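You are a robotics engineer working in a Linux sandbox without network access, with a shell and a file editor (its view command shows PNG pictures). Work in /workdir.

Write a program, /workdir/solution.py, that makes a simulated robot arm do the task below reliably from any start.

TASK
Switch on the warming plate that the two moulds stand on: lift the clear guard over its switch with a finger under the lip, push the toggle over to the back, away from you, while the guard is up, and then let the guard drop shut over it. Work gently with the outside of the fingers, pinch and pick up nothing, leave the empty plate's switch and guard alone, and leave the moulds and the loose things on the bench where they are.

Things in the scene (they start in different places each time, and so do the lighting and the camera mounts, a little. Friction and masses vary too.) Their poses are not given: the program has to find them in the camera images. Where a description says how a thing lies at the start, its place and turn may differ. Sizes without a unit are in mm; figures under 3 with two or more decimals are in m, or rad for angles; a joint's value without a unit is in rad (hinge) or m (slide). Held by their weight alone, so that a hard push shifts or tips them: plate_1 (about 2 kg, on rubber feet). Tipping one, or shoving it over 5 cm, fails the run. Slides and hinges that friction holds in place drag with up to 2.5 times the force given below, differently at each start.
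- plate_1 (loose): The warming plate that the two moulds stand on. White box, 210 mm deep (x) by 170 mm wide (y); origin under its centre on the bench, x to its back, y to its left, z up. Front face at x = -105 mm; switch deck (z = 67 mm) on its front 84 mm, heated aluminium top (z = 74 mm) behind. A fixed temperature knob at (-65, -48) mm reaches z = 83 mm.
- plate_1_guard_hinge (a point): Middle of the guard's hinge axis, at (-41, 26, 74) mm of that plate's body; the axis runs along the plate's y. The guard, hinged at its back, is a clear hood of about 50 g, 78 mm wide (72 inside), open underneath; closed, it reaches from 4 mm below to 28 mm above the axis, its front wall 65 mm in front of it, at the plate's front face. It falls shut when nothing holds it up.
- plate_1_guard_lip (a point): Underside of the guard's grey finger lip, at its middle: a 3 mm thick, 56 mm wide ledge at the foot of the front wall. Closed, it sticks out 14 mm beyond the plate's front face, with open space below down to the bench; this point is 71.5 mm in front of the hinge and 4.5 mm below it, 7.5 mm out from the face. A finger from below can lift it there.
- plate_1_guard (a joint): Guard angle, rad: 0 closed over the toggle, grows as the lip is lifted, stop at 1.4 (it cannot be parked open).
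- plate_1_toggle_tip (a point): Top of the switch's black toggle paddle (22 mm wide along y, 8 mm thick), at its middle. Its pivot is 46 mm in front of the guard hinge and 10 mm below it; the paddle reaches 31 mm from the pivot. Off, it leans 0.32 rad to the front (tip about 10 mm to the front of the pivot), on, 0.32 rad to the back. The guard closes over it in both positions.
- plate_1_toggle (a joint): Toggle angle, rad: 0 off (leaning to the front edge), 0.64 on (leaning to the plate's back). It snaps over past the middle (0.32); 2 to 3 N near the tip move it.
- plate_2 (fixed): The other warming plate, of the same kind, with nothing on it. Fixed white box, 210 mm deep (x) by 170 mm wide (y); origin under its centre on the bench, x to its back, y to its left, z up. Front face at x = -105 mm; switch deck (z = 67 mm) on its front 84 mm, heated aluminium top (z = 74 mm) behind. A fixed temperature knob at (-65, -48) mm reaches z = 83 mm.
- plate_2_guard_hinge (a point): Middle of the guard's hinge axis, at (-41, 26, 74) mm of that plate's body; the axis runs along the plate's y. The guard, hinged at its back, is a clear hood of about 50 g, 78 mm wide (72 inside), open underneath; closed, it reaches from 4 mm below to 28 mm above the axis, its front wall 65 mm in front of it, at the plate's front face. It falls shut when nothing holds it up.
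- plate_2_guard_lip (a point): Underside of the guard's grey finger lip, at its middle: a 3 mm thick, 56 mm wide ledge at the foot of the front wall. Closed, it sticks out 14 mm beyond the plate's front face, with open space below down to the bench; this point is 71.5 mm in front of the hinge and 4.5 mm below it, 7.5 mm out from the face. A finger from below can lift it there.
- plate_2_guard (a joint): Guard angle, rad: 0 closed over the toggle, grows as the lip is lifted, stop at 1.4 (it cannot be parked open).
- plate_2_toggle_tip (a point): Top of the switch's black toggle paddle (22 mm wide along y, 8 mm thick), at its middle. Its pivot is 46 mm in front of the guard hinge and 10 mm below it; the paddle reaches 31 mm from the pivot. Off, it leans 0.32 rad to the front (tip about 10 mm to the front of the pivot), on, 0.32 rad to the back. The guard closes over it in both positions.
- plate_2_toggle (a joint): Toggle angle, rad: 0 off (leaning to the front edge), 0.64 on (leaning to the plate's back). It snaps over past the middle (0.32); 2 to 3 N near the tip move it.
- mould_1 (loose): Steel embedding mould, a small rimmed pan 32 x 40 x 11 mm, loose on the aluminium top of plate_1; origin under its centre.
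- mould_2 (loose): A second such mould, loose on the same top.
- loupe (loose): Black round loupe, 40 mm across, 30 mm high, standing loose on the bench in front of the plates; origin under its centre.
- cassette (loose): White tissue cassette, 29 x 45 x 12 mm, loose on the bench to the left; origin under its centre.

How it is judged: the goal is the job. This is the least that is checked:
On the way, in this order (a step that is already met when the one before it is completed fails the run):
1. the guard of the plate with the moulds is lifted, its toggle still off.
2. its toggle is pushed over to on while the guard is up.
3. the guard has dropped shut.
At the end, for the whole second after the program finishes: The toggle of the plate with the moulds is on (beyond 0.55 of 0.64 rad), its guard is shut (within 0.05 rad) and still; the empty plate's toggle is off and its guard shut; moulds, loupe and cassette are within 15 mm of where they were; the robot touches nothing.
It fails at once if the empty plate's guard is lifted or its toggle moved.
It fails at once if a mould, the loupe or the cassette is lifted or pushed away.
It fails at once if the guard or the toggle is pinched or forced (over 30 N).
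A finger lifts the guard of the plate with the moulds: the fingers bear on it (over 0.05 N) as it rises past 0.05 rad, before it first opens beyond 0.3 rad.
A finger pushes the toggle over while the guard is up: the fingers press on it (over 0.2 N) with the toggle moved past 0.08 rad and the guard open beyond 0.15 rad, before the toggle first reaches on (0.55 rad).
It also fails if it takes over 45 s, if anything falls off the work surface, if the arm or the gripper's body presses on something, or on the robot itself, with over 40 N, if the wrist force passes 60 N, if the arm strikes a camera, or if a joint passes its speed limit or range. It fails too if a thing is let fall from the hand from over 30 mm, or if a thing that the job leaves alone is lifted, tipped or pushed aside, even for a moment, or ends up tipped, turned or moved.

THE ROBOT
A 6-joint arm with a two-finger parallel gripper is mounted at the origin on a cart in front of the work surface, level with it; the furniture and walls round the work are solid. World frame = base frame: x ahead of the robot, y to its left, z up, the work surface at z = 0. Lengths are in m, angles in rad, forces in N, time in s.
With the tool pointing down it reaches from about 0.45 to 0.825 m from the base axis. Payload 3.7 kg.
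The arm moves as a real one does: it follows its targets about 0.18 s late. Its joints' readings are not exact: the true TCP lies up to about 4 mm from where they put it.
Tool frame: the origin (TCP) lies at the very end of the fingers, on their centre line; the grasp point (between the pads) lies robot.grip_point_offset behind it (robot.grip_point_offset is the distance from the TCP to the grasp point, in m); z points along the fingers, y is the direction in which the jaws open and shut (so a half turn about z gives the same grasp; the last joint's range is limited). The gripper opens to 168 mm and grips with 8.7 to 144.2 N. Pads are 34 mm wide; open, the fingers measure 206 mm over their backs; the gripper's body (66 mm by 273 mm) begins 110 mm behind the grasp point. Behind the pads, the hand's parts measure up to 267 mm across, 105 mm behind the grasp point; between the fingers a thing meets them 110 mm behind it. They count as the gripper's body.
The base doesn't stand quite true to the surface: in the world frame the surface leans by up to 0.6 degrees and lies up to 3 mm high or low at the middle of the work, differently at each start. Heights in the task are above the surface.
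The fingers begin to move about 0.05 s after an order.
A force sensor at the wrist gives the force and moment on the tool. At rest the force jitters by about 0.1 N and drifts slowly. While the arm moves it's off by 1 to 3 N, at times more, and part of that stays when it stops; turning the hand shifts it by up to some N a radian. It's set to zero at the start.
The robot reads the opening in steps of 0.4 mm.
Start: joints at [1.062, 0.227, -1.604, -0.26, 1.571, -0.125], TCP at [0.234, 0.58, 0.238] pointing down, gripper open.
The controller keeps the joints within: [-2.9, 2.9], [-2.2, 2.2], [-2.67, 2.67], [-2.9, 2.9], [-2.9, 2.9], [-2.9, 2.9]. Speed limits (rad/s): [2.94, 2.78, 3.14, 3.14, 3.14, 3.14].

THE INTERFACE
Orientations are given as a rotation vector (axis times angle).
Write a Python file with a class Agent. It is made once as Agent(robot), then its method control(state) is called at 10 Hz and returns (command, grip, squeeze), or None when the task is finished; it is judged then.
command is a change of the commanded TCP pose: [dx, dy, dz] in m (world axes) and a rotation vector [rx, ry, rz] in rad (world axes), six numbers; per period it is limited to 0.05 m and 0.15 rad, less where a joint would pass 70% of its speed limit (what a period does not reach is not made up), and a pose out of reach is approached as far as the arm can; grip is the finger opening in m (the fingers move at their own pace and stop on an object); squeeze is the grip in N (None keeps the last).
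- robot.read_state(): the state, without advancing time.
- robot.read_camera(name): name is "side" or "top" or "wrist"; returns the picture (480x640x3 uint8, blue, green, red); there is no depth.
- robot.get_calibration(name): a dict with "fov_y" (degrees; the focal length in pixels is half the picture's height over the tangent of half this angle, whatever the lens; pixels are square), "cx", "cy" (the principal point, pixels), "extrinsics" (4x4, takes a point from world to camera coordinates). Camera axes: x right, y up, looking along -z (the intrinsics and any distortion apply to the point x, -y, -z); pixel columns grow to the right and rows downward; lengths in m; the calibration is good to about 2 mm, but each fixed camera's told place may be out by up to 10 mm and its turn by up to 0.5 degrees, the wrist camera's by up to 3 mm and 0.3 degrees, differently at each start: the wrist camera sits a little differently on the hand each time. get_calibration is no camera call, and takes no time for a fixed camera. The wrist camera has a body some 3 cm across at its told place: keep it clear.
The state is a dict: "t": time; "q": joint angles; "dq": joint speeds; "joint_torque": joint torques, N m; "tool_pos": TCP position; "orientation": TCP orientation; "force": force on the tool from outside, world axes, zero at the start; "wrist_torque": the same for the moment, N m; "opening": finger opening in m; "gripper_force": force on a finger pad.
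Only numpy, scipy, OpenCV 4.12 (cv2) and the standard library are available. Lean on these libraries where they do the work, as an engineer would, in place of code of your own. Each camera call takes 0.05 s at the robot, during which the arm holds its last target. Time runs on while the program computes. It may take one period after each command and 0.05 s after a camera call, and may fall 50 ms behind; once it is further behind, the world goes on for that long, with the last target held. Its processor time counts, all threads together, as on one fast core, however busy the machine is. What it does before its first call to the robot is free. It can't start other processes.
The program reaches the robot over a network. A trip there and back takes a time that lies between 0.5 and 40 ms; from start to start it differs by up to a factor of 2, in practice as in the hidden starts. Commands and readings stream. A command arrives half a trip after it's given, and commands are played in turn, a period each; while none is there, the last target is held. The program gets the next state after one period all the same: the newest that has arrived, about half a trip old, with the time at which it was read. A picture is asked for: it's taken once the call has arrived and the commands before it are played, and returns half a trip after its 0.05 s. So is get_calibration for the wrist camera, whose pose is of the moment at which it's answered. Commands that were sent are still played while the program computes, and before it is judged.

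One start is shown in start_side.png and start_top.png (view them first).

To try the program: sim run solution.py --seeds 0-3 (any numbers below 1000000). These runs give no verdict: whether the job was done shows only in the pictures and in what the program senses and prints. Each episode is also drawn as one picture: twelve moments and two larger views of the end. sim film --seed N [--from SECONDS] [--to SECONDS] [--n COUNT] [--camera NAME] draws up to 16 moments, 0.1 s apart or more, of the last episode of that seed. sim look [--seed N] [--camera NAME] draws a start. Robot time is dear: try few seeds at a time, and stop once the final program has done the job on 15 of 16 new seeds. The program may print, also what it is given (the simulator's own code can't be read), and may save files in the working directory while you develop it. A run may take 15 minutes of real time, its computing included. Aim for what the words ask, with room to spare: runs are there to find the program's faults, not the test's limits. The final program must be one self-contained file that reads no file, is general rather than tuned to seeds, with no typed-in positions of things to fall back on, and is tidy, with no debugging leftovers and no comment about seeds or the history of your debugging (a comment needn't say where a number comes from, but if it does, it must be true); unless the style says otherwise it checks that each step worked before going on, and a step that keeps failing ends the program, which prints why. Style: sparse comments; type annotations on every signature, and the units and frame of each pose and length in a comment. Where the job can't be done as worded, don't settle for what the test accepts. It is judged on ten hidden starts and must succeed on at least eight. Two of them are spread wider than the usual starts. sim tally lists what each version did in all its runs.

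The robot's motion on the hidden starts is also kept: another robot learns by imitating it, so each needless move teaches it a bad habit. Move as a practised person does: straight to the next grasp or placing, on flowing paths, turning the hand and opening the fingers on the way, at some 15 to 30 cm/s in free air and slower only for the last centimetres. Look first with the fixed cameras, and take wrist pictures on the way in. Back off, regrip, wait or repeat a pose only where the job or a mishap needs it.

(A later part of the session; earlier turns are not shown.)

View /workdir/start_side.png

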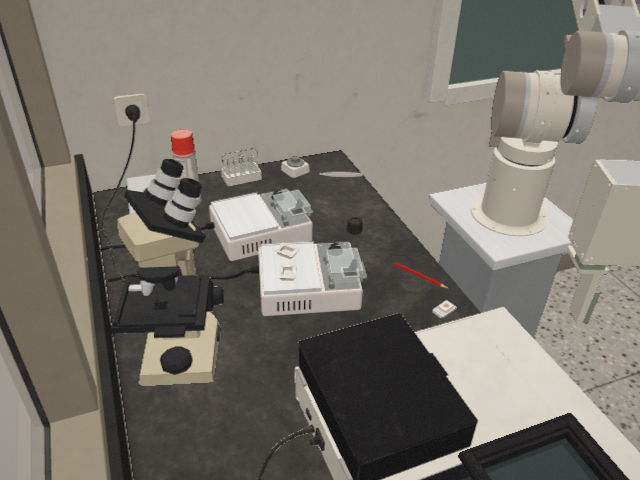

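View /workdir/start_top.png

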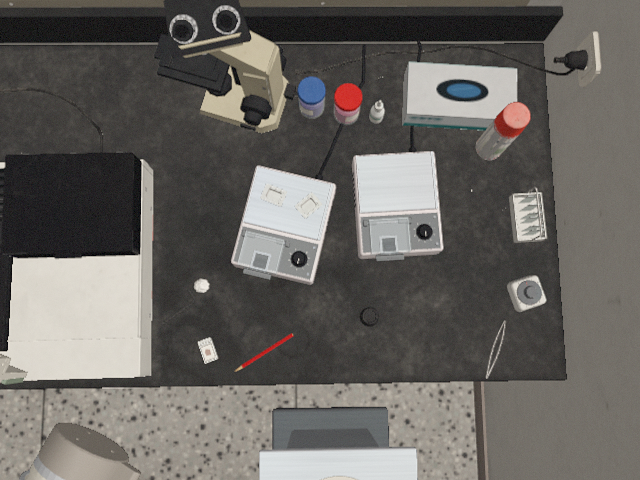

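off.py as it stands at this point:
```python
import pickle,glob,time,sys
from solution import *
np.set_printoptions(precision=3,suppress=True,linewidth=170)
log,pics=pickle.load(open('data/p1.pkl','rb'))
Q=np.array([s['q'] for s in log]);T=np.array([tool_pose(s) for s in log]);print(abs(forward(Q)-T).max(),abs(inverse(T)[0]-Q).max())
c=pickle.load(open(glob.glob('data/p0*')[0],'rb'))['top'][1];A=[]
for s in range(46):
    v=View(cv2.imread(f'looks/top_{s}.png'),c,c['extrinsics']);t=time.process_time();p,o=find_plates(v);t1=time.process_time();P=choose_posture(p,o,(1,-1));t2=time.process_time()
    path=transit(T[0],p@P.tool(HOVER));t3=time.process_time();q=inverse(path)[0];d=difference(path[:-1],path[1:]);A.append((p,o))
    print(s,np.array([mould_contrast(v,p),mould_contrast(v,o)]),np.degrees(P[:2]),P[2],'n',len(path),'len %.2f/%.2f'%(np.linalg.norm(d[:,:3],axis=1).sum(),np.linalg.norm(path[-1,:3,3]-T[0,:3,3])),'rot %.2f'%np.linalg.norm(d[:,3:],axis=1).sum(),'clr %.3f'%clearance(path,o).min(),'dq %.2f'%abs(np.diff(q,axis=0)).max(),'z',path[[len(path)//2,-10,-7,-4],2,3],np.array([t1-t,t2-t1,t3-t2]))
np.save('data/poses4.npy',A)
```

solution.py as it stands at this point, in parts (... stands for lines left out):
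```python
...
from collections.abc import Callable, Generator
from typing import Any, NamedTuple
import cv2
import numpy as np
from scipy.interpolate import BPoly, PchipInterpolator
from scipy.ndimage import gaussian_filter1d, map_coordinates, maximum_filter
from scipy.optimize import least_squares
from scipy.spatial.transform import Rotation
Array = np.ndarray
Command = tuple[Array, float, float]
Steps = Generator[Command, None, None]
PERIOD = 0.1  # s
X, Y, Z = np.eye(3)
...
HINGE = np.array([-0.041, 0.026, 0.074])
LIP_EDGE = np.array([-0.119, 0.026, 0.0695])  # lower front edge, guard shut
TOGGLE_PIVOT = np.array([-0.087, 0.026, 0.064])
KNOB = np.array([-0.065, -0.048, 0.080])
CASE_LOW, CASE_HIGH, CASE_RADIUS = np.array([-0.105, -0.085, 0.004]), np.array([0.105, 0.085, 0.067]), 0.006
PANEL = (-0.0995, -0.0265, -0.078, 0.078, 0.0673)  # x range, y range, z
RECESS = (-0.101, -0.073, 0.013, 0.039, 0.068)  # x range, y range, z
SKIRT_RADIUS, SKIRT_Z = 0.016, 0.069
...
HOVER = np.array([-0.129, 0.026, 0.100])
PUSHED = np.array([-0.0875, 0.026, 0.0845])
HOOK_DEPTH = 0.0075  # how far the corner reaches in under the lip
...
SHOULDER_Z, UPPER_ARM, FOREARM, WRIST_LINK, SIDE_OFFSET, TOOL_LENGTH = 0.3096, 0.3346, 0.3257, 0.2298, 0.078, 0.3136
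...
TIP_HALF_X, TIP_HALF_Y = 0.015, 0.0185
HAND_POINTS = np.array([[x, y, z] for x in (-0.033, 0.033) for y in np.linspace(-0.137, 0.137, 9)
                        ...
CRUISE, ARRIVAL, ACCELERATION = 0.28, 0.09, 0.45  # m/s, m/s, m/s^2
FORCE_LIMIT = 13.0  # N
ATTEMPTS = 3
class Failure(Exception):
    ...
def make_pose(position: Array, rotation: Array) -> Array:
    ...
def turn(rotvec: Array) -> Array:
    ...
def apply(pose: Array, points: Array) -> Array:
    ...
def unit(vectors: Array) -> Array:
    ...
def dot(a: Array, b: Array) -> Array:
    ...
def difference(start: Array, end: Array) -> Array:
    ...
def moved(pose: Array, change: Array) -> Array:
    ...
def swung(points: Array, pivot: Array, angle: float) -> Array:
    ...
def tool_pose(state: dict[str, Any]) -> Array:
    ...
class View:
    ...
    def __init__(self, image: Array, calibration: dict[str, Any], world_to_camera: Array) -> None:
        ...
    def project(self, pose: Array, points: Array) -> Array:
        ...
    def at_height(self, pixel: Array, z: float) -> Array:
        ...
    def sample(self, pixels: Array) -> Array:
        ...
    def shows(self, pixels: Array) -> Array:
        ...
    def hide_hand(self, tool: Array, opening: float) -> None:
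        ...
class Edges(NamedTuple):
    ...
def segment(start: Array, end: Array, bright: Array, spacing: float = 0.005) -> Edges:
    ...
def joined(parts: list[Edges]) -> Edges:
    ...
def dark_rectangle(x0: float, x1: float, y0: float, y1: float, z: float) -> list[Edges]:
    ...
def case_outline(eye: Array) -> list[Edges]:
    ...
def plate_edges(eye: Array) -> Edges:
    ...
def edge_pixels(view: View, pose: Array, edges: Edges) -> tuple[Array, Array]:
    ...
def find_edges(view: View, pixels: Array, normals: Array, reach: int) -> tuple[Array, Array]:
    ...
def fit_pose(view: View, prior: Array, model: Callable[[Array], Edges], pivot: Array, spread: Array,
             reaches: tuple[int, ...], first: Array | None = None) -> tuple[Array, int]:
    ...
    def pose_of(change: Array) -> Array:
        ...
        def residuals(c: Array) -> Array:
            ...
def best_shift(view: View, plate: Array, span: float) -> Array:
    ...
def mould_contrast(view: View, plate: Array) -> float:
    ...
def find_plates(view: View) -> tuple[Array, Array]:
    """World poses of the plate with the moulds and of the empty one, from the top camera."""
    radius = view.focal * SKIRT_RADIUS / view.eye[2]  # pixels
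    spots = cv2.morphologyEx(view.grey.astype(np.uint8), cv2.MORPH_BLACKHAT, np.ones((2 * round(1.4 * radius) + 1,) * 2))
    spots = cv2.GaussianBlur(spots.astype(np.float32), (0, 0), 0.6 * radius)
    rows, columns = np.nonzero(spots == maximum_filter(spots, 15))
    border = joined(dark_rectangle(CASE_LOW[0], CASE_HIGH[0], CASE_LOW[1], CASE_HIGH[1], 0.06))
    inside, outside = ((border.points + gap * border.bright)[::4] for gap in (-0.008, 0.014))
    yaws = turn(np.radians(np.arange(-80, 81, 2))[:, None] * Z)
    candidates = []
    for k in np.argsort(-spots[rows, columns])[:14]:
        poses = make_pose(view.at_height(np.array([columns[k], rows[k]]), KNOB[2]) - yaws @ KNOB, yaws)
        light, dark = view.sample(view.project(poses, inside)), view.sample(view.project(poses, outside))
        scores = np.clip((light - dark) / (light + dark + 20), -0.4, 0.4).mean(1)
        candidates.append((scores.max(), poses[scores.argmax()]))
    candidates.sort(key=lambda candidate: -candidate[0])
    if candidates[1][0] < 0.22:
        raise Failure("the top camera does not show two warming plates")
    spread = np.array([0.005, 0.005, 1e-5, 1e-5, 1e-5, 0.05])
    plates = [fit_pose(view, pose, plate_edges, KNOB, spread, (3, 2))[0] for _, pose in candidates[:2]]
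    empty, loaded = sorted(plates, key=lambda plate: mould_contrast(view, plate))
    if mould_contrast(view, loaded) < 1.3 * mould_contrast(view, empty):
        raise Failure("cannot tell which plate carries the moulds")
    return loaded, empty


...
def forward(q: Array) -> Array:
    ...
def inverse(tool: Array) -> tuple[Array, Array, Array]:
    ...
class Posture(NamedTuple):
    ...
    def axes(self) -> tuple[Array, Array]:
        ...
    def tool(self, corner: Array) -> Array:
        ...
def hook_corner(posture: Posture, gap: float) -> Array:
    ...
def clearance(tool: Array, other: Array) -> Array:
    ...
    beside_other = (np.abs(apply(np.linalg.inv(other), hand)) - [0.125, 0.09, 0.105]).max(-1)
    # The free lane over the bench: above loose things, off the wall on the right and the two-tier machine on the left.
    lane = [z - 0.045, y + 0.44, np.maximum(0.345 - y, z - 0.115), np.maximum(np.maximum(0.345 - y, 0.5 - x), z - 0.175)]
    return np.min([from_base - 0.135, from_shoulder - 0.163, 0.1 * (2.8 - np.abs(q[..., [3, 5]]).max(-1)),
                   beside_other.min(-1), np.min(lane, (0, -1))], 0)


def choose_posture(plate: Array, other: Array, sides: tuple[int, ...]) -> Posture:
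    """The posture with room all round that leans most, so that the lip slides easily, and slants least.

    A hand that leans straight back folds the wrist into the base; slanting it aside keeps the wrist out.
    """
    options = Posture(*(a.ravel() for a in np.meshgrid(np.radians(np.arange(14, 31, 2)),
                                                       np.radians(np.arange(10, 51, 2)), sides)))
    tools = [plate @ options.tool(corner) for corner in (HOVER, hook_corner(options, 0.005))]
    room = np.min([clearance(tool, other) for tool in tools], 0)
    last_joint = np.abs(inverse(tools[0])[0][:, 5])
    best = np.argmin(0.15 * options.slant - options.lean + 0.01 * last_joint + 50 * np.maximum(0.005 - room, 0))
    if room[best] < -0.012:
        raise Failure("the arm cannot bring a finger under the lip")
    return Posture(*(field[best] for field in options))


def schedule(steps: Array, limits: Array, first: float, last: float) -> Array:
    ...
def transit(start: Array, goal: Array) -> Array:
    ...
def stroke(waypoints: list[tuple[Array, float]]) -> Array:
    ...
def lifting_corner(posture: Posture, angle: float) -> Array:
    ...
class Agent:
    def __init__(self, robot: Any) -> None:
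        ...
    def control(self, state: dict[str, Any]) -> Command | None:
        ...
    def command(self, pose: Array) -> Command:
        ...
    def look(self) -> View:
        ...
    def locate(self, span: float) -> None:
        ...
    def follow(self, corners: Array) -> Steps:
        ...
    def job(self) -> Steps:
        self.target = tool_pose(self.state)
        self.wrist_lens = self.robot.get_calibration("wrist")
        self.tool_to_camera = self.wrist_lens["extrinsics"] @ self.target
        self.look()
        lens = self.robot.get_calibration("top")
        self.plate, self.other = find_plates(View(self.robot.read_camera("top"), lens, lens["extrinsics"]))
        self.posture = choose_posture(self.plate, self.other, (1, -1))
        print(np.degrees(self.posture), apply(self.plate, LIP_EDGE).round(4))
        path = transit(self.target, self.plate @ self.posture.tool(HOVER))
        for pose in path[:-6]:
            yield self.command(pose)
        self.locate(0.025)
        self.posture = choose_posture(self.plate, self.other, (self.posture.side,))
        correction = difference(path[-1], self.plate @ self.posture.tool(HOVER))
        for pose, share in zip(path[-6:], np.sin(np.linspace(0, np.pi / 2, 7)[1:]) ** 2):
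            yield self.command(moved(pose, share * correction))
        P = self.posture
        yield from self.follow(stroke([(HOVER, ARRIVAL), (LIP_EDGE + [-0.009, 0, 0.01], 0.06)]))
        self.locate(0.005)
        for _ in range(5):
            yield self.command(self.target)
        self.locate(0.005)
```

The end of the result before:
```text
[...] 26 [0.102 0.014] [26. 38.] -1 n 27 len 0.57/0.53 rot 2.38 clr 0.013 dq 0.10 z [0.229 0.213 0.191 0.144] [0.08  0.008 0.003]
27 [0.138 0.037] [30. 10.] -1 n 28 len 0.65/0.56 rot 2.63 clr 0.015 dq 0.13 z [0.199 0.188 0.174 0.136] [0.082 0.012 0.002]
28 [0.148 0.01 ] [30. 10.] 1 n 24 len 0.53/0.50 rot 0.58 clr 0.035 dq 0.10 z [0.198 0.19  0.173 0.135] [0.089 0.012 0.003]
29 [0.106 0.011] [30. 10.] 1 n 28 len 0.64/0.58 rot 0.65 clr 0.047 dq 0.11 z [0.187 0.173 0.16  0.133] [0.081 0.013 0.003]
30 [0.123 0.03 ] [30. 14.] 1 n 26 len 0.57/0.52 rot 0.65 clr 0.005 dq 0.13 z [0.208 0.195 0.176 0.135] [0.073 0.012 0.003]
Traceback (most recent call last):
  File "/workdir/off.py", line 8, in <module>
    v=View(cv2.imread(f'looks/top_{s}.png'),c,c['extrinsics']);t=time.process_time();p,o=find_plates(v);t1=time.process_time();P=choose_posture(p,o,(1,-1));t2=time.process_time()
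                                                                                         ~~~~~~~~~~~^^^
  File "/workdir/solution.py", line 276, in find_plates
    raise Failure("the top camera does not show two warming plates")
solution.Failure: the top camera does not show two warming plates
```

```bash
cd /workdir; python3 -c "
import cv2,numpy as np
im=[cv2.imread(f'looks/top_{i}.png') for i in (31,41,20)]
sp=[]
for i in im:
    g=cv2.cvtColor(i,cv2.COLOR_BGR2GRAY);s=cv2.GaussianBlur(cv2.morphologyEx(g,cv2.MORPH_BLACKHAT,np.ones((23,23))).astype('f'),(0,0),4.5);sp.append(cv2.cvtColor(np.clip(s*2,0,255).astype('u1'),cv2.COLOR_GRAY2BGR))
cv2.imwrite('m.png',np.vstack([np.hstack(im),np.hstack(sp)]))"
```

View /workdir/m.png

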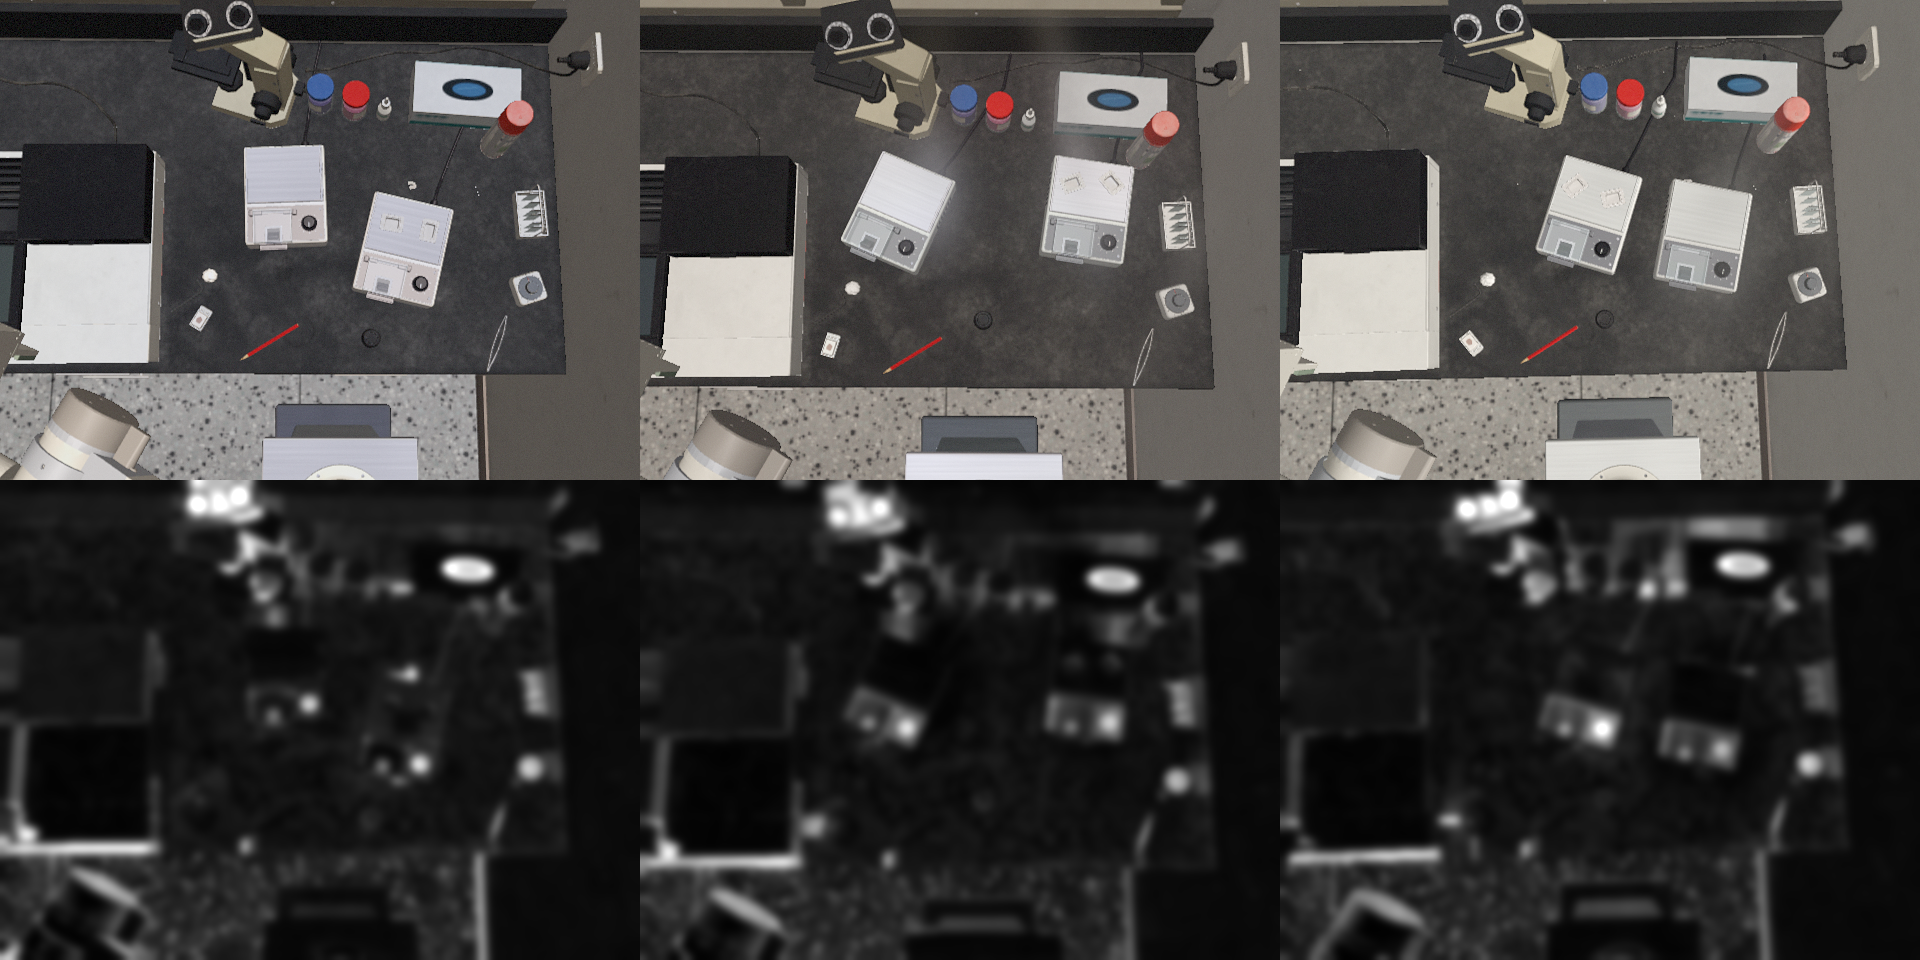

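```bash
cd /workdir; python3 - <<'E'
s=open('solution.py').read()
s=s.replace("[:14]:\n        poses","[:60]:\n        poses").replace("np.arange(-80, 81, 2)","np.arange(-75, 76, 3)")
s=s.replace("""    if candidates[1][0] < 0.22:
        raise""","""    first = candidates[0][1]
    score, second = next(c for c in candidates if np.linalg.norm(c[1][:3, 3] - first[:3, 3]) > 0.15)
    if score < 0.2:
        raise""").replace("for _, pose in candidates[:2]]","for pose in (first, second)]")
s=s.replace("def choose_posture(plate: Array, other: Array, sides","def choose_posture(plate: Array, other: Array, start: Array, sides")
s=s.replace("last_joint = np.abs(inverse(tools[0])[0][:, 5])","turning = np.linalg.norm(difference(start, tools[0])[:, 3:], axis=1)").replace("0.01 * last_joint","0.02 * turning")
s=s.replace("self.other, (1, -1))","self.other, self.target, (1, -1))").replace("self.other, (self.posture","self.other, self.target, (self.posture")
open('solution.py','w').write(s)
E
sed -i 's/choose_posture(p,o,(1/choose_posture(p,o,T[0],(1/' off.py; python3 off.py | tail -24; cat solution.py dev_tail.py > dev.py; for s in 4 8 3; do sim run dev.py --seeds $s; done
```

```text
22 [0.113 0.011] [30. 18.] 1 n 40 len 0.96/0.78 rot 0.90 clr 0.007 dq 0.10 z [0.204 0.188 0.173 0.134] [0.143 0.014 0.003]
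23 [0.086 0.009] [30. 30.] -1 n 33 len 0.76/0.70 rot 2.60 clr 0.011 dq 0.09 z [0.229 0.204 0.18  0.139] [0.142 0.012 0.003]
24 [0.104 0.009] [30. 24.] 1 n 37 len 0.88/0.73 rot 0.93 clr 0.006 dq 0.10 z [0.203 0.189 0.174 0.135] [0.149 0.014 0.003]
25 [0.116 0.016] [30. 10.] 1 n 23 len 0.50/0.47 rot 0.57 clr 0.040 dq 0.12 z [0.207 0.197 0.177 0.136] [0.142 0.013 0.003]
26 [0.102 0.014] [26. 38.] -1 n 27 len 0.57/0.53 rot 2.38 clr 0.013 dq 0.10 z [0.229 0.213 0.191 0.144] [0.134 0.01  0.002]
27 [0.138 0.037] [30. 10.] 1 n 28 len 0.64/0.58 rot 0.79 clr 0.030 dq 0.12 z [0.184 0.172 0.16  0.134] [0.081 0.01  0.002]
28 [0.148 0.012] [30. 10.] 1 n 24 len 0.53/0.50 rot 0.58 clr 0.034 dq 0.10 z [0.198 0.19  0.173 0.135] [0.082 0.009 0.002]
29 [0.106 0.011] [30. 10.] 1 n 28 len 0.64/0.58 rot 0.65 clr 0.047 dq 0.11 z [0.187 0.173 0.16  0.133] [0.08  0.008 0.002]
30 [0.123 0.03 ] [30. 14.] 1 n 26 len 0.57/0.52 rot 0.65 clr 0.005 dq 0.13 z [0.208 0.195 0.176 0.135] [0.1   0.01  0.002]
31 [0.107 0.012] [24. 42.] 1 n 31 len 0.73/0.67 rot 0.90 clr 0.008 dq 0.11 z [0.21  0.192 0.177 0.144] [0.083 0.009 0.002]
32 [0.095 0.009] [26. 32.] 1 n 34 len 0.81/0.73 rot 0.82 clr 0.010 dq 0.11 z [0.208 0.187 0.171 0.14 ] [0.159 0.015 0.004]
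33 [0.12  0.011] [30. 22.] -1 n 36 len 0.86/0.78 rot 2.67 clr 0.011 dq 0.09 z [0.227 0.198 0.176 0.137] [0.166 0.015 0.004]
34 [0.12 0.01] [30. 10.] 1 n 26 len 0.58/0.53 rot 0.79 clr 0.036 dq 0.13 z [0.18  0.169 0.158 0.133] [0.172 0.014 0.003]
35 [0.104 0.011] [30. 10.] -1 n 38 len 0.92/0.82 rot 2.44 clr 0.017 dq 0.09 z [0.232 0.198 0.174 0.134] [0.172 0.016 0.003]
36 [0.106 0.012] [26. 42.] -1 n 27 len 0.54/0.50 rot 2.33 clr 0.025 dq 0.09 z [0.225 0.21  0.19  0.144] [0.17  0.015 0.004]
37 [0.116 0.01 ] [30. 10.] 1 n 39 len 0.94/0.79 rot 1.01 clr 0.016 dq 0.10 z [0.2   0.181 0.168 0.133] [0.169 0.015 0.004]
38 [0.136 0.012] [30. 10.] 1 n 28 len 0.63/0.58 rot 0.60 clr 0.066 dq 0.09 z [0.195 0.182 0.167 0.133] [0.165 0.014 0.004]
39 [0.12 0.01] [30. 26.] -1 n 36 len 0.86/0.78 rot 2.75 clr 0.009 dq 0.10 z [0.224 0.196 0.175 0.137] [0.161 0.013 0.004]
40 [0.127 0.011] [30. 10.] 1 n 36 len 0.87/0.77 rot 0.71 clr 0.024 dq 0.10 z [0.192 0.171 0.159 0.132] [0.145 0.014 0.004]
41 [0.142 0.009] [30. 10.] 1 n 40 len 0.97/0.80 rot 0.86 clr 0.010 dq 0.10 z [0.203 0.186 0.172 0.133] [0.16  0.013 0.003]
42 [0.105 0.014] [30. 14.] 1 n 30 len 0.70/0.59 rot 0.92 clr 0.006 dq 0.12 z [0.206 0.195 0.179 0.135] [0.154 0.012 0.003]
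43 [0.111 0.01 ] [30. 10.] 1 n 26 len 0.58/0.53 rot 0.74 clr 0.065 dq 0.11 z [0.185 0.174 0.161 0.133] [0.161 0.014 0.004]
44 [0.152 0.011] [30. 10.] 1 n 43 len 1.04/0.87 rot 1.08 clr 0.006 dq 0.10 z [0.211 0.184 0.168 0.133] [0.157 0.012 0.003]
45 [0.11 0.01] [30. 34.] 1 n 29 len 0.66/0.59 rot 0.93 clr 0.007 dq 0.12 z [0.2   0.188 0.175 0.139] [0.156 0.011 0.002]
seed 4: ran (6.31 s, 0.28 s of it while the program computed)
  peaks (forces smoothed over 0.04 s; joint_speed as a share of its limit): {'wrist_N': 3.9, 'joint_speed': 0.31}
  printed:
    [ 30.          14.         -57.29577951] [ 0.4126 -0.1625  0.0695]
    agree 80 [ 0.4105 -0.1811  0.0677]
    agree 25 [ 0.4094 -0.1882  0.0686]
    agree 30 [ 0.4093 -0.1898  0.074 ]
    1799225538890035645.pkl
seed 4 drawn, picture: /workdir/pics/film_5_4.png
1 run
seed 8: ran (4.94 s, 0.12 s of it while the program computed)
  peaks (forces smoothed over 0.04 s; joint_speed as a share of its limit): {'wrist_N': 2.08, 'joint_speed': 0.31}
  printed:
    [24.         40.         57.29577951] [0.4113 0.1491 0.0695]
    agree 140 [0.413  0.1271 0.0655]
    agree 61 [0.4105 0.1304 0.0692]
    agree 68 [0.4071 0.1306 0.0673]
    1799225553593139665.pkl
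seed 8 drawn, picture: /workdir/pics/film_6_8.png
1 run
seed 3: ran (5.36 s, 0.14 s of it while the program computed)
  peaks (forces smoothed over 0.04 s; joint_speed as a share of its limit): {'wrist_N': 1.97, 'joint_speed': 0.41}
  printed:
    [30.         10.         57.29577951] [0.5687 0.0917 0.0695]
    agree 62 [0.5646 0.0834 0.0684]
    agree 99 [0.5694 0.0825 0.0604]
    agree 107 [0.5709 0.0814 0.0618]
    1799225568973772181.pkl
seed 3 drawn, picture: /workdir/pics/film_7_3.png
1 run
```

```bash
cd /workdir; cat > show.py <<'E'
import pickle,glob,sys
from solution import *
def load(f): return pickle.load(open(f,'rb'))
def view(r,p):
    tool=tool_pose(p['after']);v=View(p['im'],r['cal']['wrist'],r['t2c']@np.linalg.inv(tool));v.hide_hand(tool,p['after']['opening']);return v
def over(im,v,pose,S=1):
    im=cv2.resize(im,None,fx=S,fy=S,interpolation=cv2.INTER_CUBIC);e=plate_edges(apply(np.linalg.inv(pose),v.eye));px=v.project(pose,e.points)
    for u,ok in zip(px,v.shows(px)): cv2.circle(im,tuple(np.round((u+.5)*S-.5).astype(int)),1,(0,0,255) if ok else (255,0,0),-1)
    return im
if __name__=='__main__':
    rows=[]
    for f in sorted(glob.glob('data/r_*'))[-int(sys.argv[1]):]:
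        r=load(f);rows.append(np.hstack([over(p['im'],view(r,p),r['log'][p['k']][2]) for p in r['pics'][2:5]]))
    cv2.imwrite('m.png',np.vstack(rows))
E
python3 show.py 3
```

View /workdir/m.png

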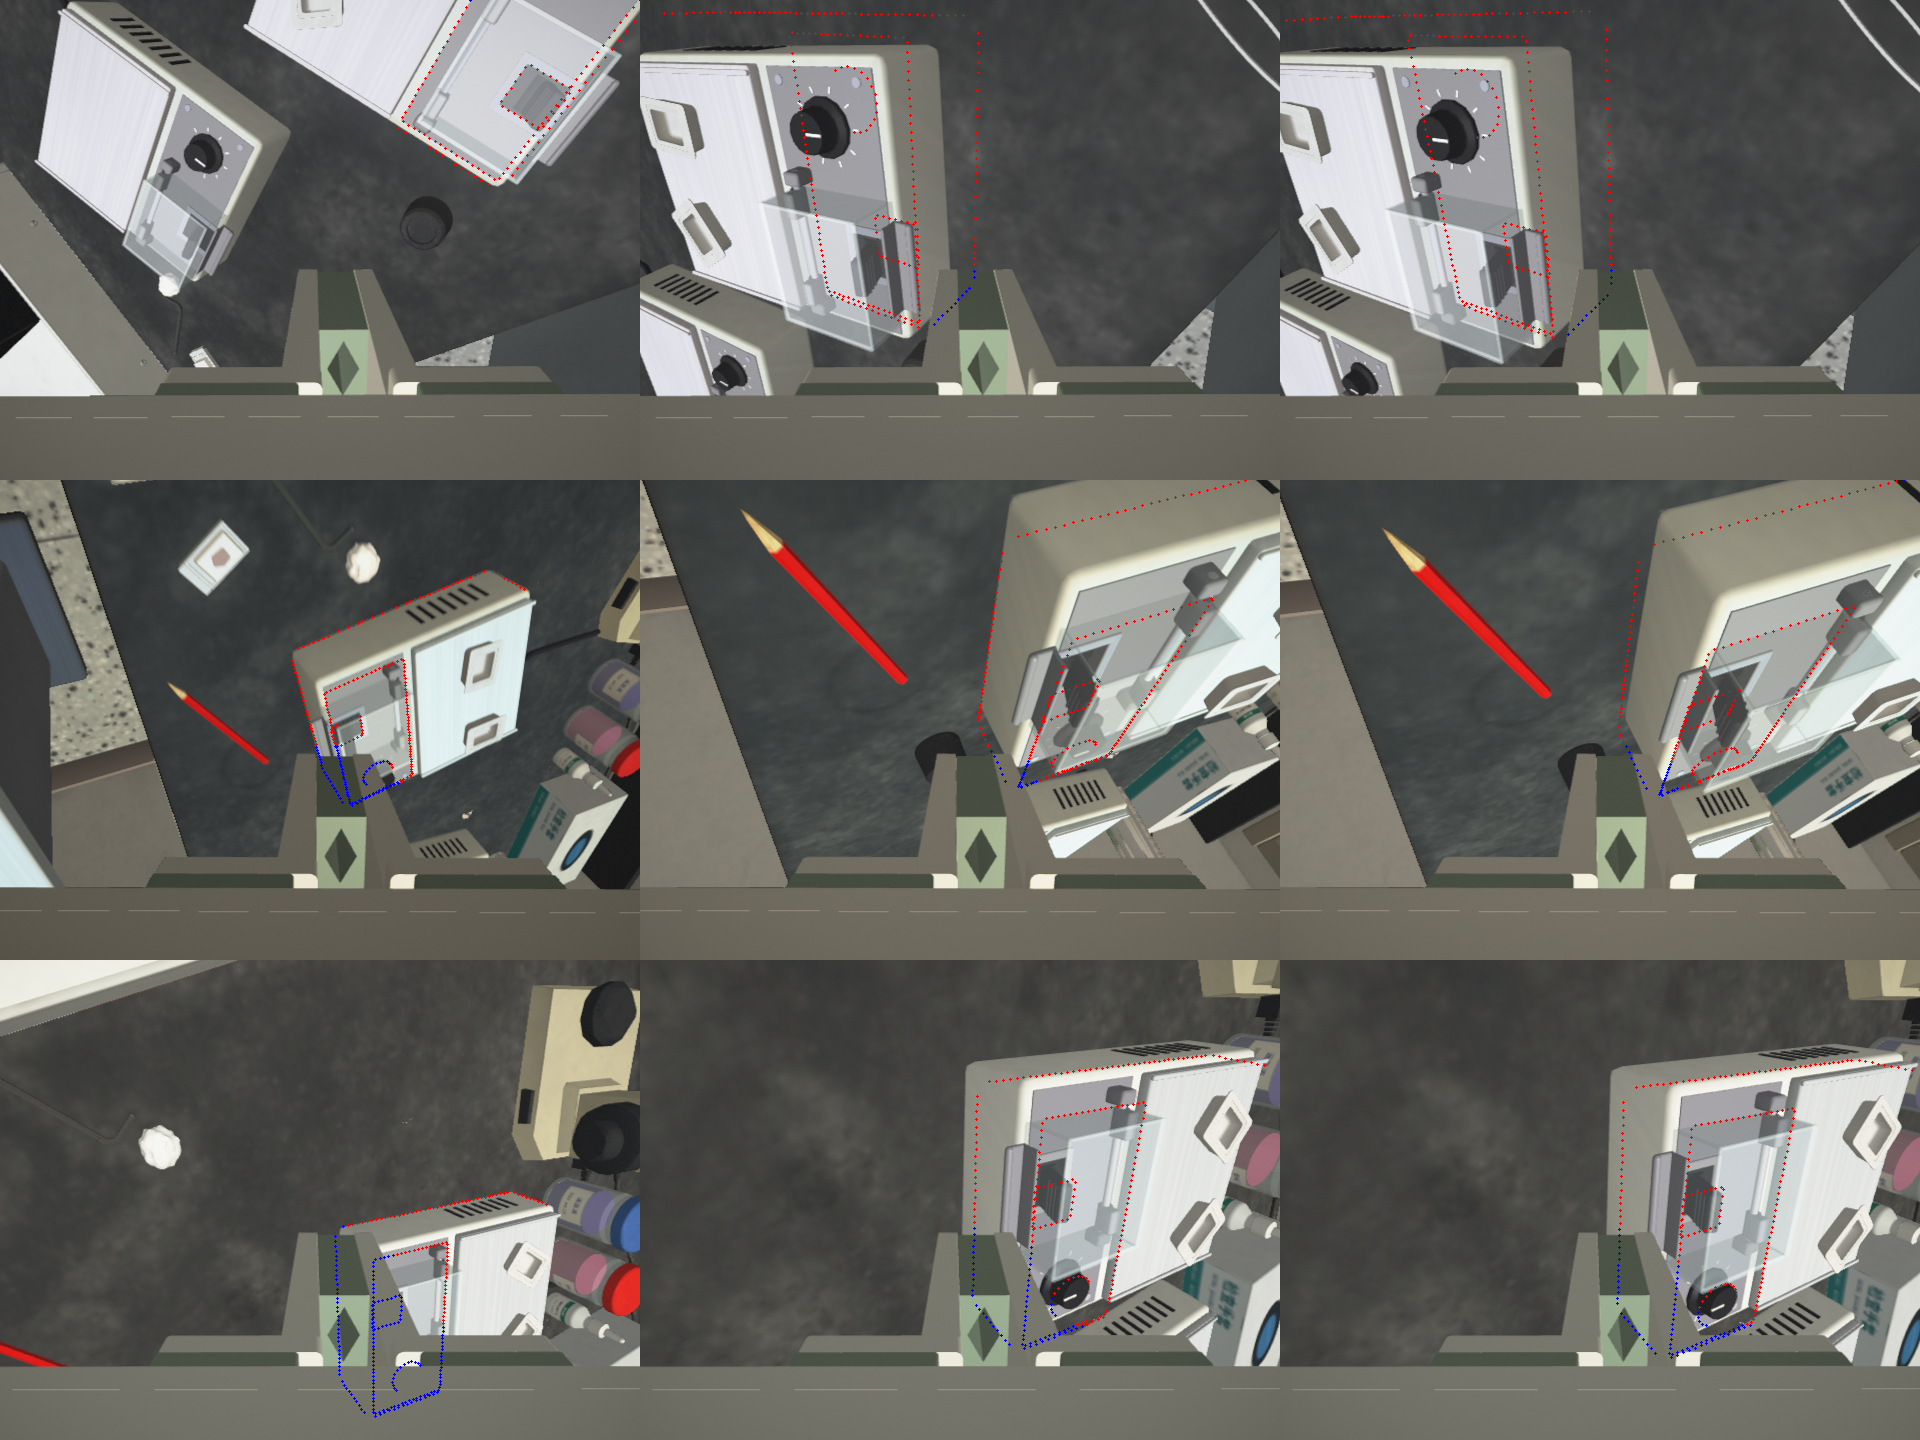

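```bash
cd /workdir; cat > an2.py <<'E'
from show import *
np.set_printoptions(precision=4,suppress=True,linewidth=170)
for f in sorted(glob.glob('data/r_*')):
    r=load(f);L=r['log']
    print([round(e[0]['t'],3) for e in L[:3]], max(e[3] for e in L[1:]))
    for p in r['pics']:
        k=p['k'];print(p['name'],k,round(p['before']['t'],3),round(p['after']['t'],3),round(L[min(k+1,len(L)-1)][0]['t'],3),p['before']['tool_pos'],p['after']['tool_pos'],L[k][3])
    for i in range(len(L)-16,len(L)): print('   ',round(L[i][0]['t'],3),L[i][0]['tool_pos'],L[i][1][:3,3],L[i][0]['force'].round(1))
E
python3 an2.py
```

```text
[0.0, 0.367, 0.467] 0.11558739600000012
wrist 0 0.0 0.075 0.367 [0.2339 0.5794 0.238 ] [0.2339 0.5794 0.238 ] 0.30409613699999993
top 0 0.0 0.133 0.367 [0.2339 0.5794 0.238 ] [0.2339 0.5794 0.238 ] 0.30409613699999993
wrist 30 3.267 3.333 3.483 [ 0.4286 -0.0434  0.1967] [ 0.4234 -0.0602  0.1911] 0.11558739600000012
wrist 39 4.283 4.342 4.492 [ 0.3814 -0.1818  0.0827] [ 0.3816 -0.182   0.0788] 0.10527490999999989
wrist 44 4.892 4.958 4.892 [ 0.3827 -0.1813  0.0716] [ 0.3827 -0.1812  0.0713] 0.06225259299999997
    3.167 [ 0.4357 -0.0175  0.2041] [ 0.4139 -0.0863  0.1799] [2.3 0.4 2.4]
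    3.267 [ 0.4286 -0.0434  0.1967] [ 0.405  -0.1111  0.1677] [2.6 1.4 0.6]
    3.483 [ 0.4145 -0.0847  0.182 ] [ 0.3961 -0.1361  0.1523] [1.6 3.  0.6]
    3.583 [ 0.4111 -0.0981  0.1761] [ 0.3889 -0.1572  0.1349] [3.3 4.9 2.8]
    3.683 [ 0.4041 -0.1195  0.1646] [ 0.3844 -0.1718  0.1175] [0.4 1.5 1.4]
    3.783 [ 0.3962 -0.1428  0.1495] [ 0.3822 -0.1795  0.1022] [0.4 1.1 1. ]
    3.883 [ 0.3895 -0.1619  0.1326] [ 0.3816 -0.1814  0.0909] [-1.3  0.1 -1.2]
    3.983 [ 0.3847 -0.1741  0.1158] [ 0.3819 -0.1813  0.0832] [-0.1 -0.8 -0.3]
    4.083 [ 0.382  -0.1796  0.1013] [ 0.3822 -0.1812  0.0764] [ 0.1  0.6 -1.7]
    4.183 [ 0.3811 -0.1813  0.0905] [ 0.3825 -0.1811  0.0704] [ 0.7 -0.1 -0.2]
    4.283 [ 0.3814 -0.1818  0.0827] [ 0.3825 -0.1811  0.0704] [ 1.5  1.6 -1.4]
    4.492 [ 0.3813 -0.1814  0.0718] [ 0.3825 -0.1811  0.0704] [ 1.   1.8 -1.1]
    4.592 [ 0.382  -0.1817  0.0716] [ 0.3825 -0.1811  0.0704] [1.2 2.1 0.1]
    4.692 [ 0.3827 -0.182   0.0721] [ 0.3825 -0.1811  0.0704] [1.5 1.7 0.5]
    4.792 [ 0.3828 -0.1817  0.072 ] [ 0.3825 -0.1811  0.0704] [1.3 1.2 1. ]
    4.892 [ 0.3827 -0.1813  0.0716] [ 0.3825 -0.1811  0.0704] [1.4 1.9 0.5]
[0.0, 0.3, 0.4] 0.08202112500000003
wrist 0 0.0 0.075 0.3 [0.2338 0.5791 0.2376] [0.2338 0.5791 0.2376] 0.15200477900000003
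top 0 0.0 0.133 0.3 [0.2338 0.5791 0.2376] [0.2338 0.5791 0.2376] 0.15200477900000003
wrist 18 2.0 2.067 2.167 [0.3635 0.2529 0.2007] [0.3669 0.2358 0.1965] 0.049415243
wrist 27 2.967 3.025 3.125 [0.3851 0.1111 0.0915] [0.3854 0.111  0.0877] 0.08202112500000003
wrist 32 3.525 3.592 3.525 [0.3861 0.1111 0.0805] [0.386  0.111  0.0801] 0.060067466999999986
    1.9 [0.3579 0.2789 0.206 ] [0.3708 0.207  0.1869] [0.8 0.5 0. ]
    2.0 [0.3635 0.2529 0.2007] [0.3749 0.1807 0.1764] [0.1 1.2 0.3]
    2.167 [0.3698 0.2159 0.1904] [0.3787 0.1541 0.1617] [ 0.7 -0.4  0.1]
    2.267 [0.3742 0.1977 0.1852] [0.3817 0.133  0.1436] [0.7 2.3 1. ]
    2.367 [0.3785 0.1749 0.1749] [0.3835 0.1197 0.1254] [1.7 1.  1.6]
    2.467 [0.3821 0.1523 0.1597] [0.3842 0.1129 0.1102] [ 0.3 -0.9  0.2]
    2.567 [0.3841 0.134  0.1418] [0.3842 0.1108 0.0991] [ 0.6 -0.7 -1.6]
    2.667 [0.3845 0.1214 0.1239] [0.3847 0.1108 0.0914] [ 1.2 -0.9 -1.7]
    2.767 [0.3842 0.1144 0.1092] [0.3851 0.1108 0.0846] [-0.4 -0.2 -0.6]
    2.867 [0.3844 0.1117 0.0989] [0.3855 0.1108 0.0786] [ 0.3  0.  -0.4]
    2.967 [0.3851 0.1111 0.0915] [0.3855 0.1108 0.0786] [ 0.7  0.6 -0.2]
    3.125 [0.3852 0.1105 0.0821] [0.3855 0.1108 0.0786] [-0.   0.2 -0.2]
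    3.225 [0.3853 0.1106 0.0801] [0.3855 0.1108 0.0786] [0.5 0.9 0.3]
    3.325 [0.386  0.111  0.0807] [0.3855 0.1108 0.0786] [0.8 0.7 0.8]
    3.425 [0.3863 0.1112 0.0809] [0.3855 0.1108 0.0786] [0.2 0.7 1. ]
    3.525 [0.3861 0.1111 0.0805] [0.3855 0.1108 0.0786] [0.3 1.  0.6]
[0.0, 0.317, 0.417] 0.08200185100000001
wrist 0 0.0 0.075 0.317 [0.2339 0.5794 0.2383] [0.2339 0.5794 0.2384] 0.219712217
top 0 0.0 0.133 0.317 [0.2339 0.5794 0.2383] [0.2339 0.5794 0.2384] 0.219712217
wrist 22 2.417 2.475 2.575 [0.5265 0.2292 0.1733] [0.53   0.2135 0.1707] 0.08200185100000001
wrist 31 3.375 3.442 3.542 [0.5356 0.081  0.0801] [0.5362 0.0808 0.0763] 0.08112690200000006
wrist 36 3.942 4.0 3.942 [0.5379 0.0815 0.0709] [0.5378 0.0816 0.0706] 0.05585424699999997
    2.317 [0.5195 0.2558 0.1773] [0.5342 0.1822 0.1631] [ 1.5 -0.8 -0.7]
    2.417 [0.5265 0.2292 0.1733] [0.5371 0.1548 0.1562] [-0.5 -0.9  2.4]
    2.575 [0.5334 0.1912 0.1655] [0.5381 0.1274 0.1462] [-0.3 -0.7 -2.4]
    2.675 [0.5371 0.1716 0.1628] [0.5379 0.1046 0.1327] [ 0.6  1.7 -1. ]
    2.775 [0.5398 0.1475 0.1566] [0.5371 0.09   0.1166] [ 1.1 -0.9  1.2]
    2.875 [0.5409 0.123  0.1457] [0.5363 0.0837 0.1014] [ 0.1 -2.5 -0.4]
    2.975 [0.5404 0.1031 0.1308] [0.5358 0.0823 0.0901] [ 0.1 -2.3 -0.6]
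    3.075 [0.5386 0.0904 0.1137] [0.5364 0.0821 0.0823] [-2.3 -2.5 -0.5]
    3.175 [0.5365 0.0841 0.0983] [0.537  0.0819 0.0756] [ 0.   0.6 -1.9]
    3.275 [0.535  0.0816 0.087 ] [0.5374 0.0817 0.0696] [-0.6  0.2 -2. ]
    3.375 [0.5356 0.081  0.0801] [0.5374 0.0817 0.0696] [-0.4 -0.5 -0.8]
    3.542 [0.5363 0.0807 0.0712] [0.5374 0.0817 0.0696] [-0.7  0.4 -1.3]
    3.642 [0.5368 0.0808 0.07  ] [0.5374 0.0817 0.0696] [-0.3 -0.4 -0.9]
    3.742 [0.5377 0.081  0.071 ] [0.5374 0.0817 0.0696] [-0.1  0.1  0.1]
    3.842 [0.5381 0.0813 0.0713] [0.5374 0.0817 0.0696] [-0.3  0.  -0.2]
    3.942 [0.5379 0.0815 0.0709] [0.5374 0.0817 0.0696] [-0.4  0.3 -0.3]
```

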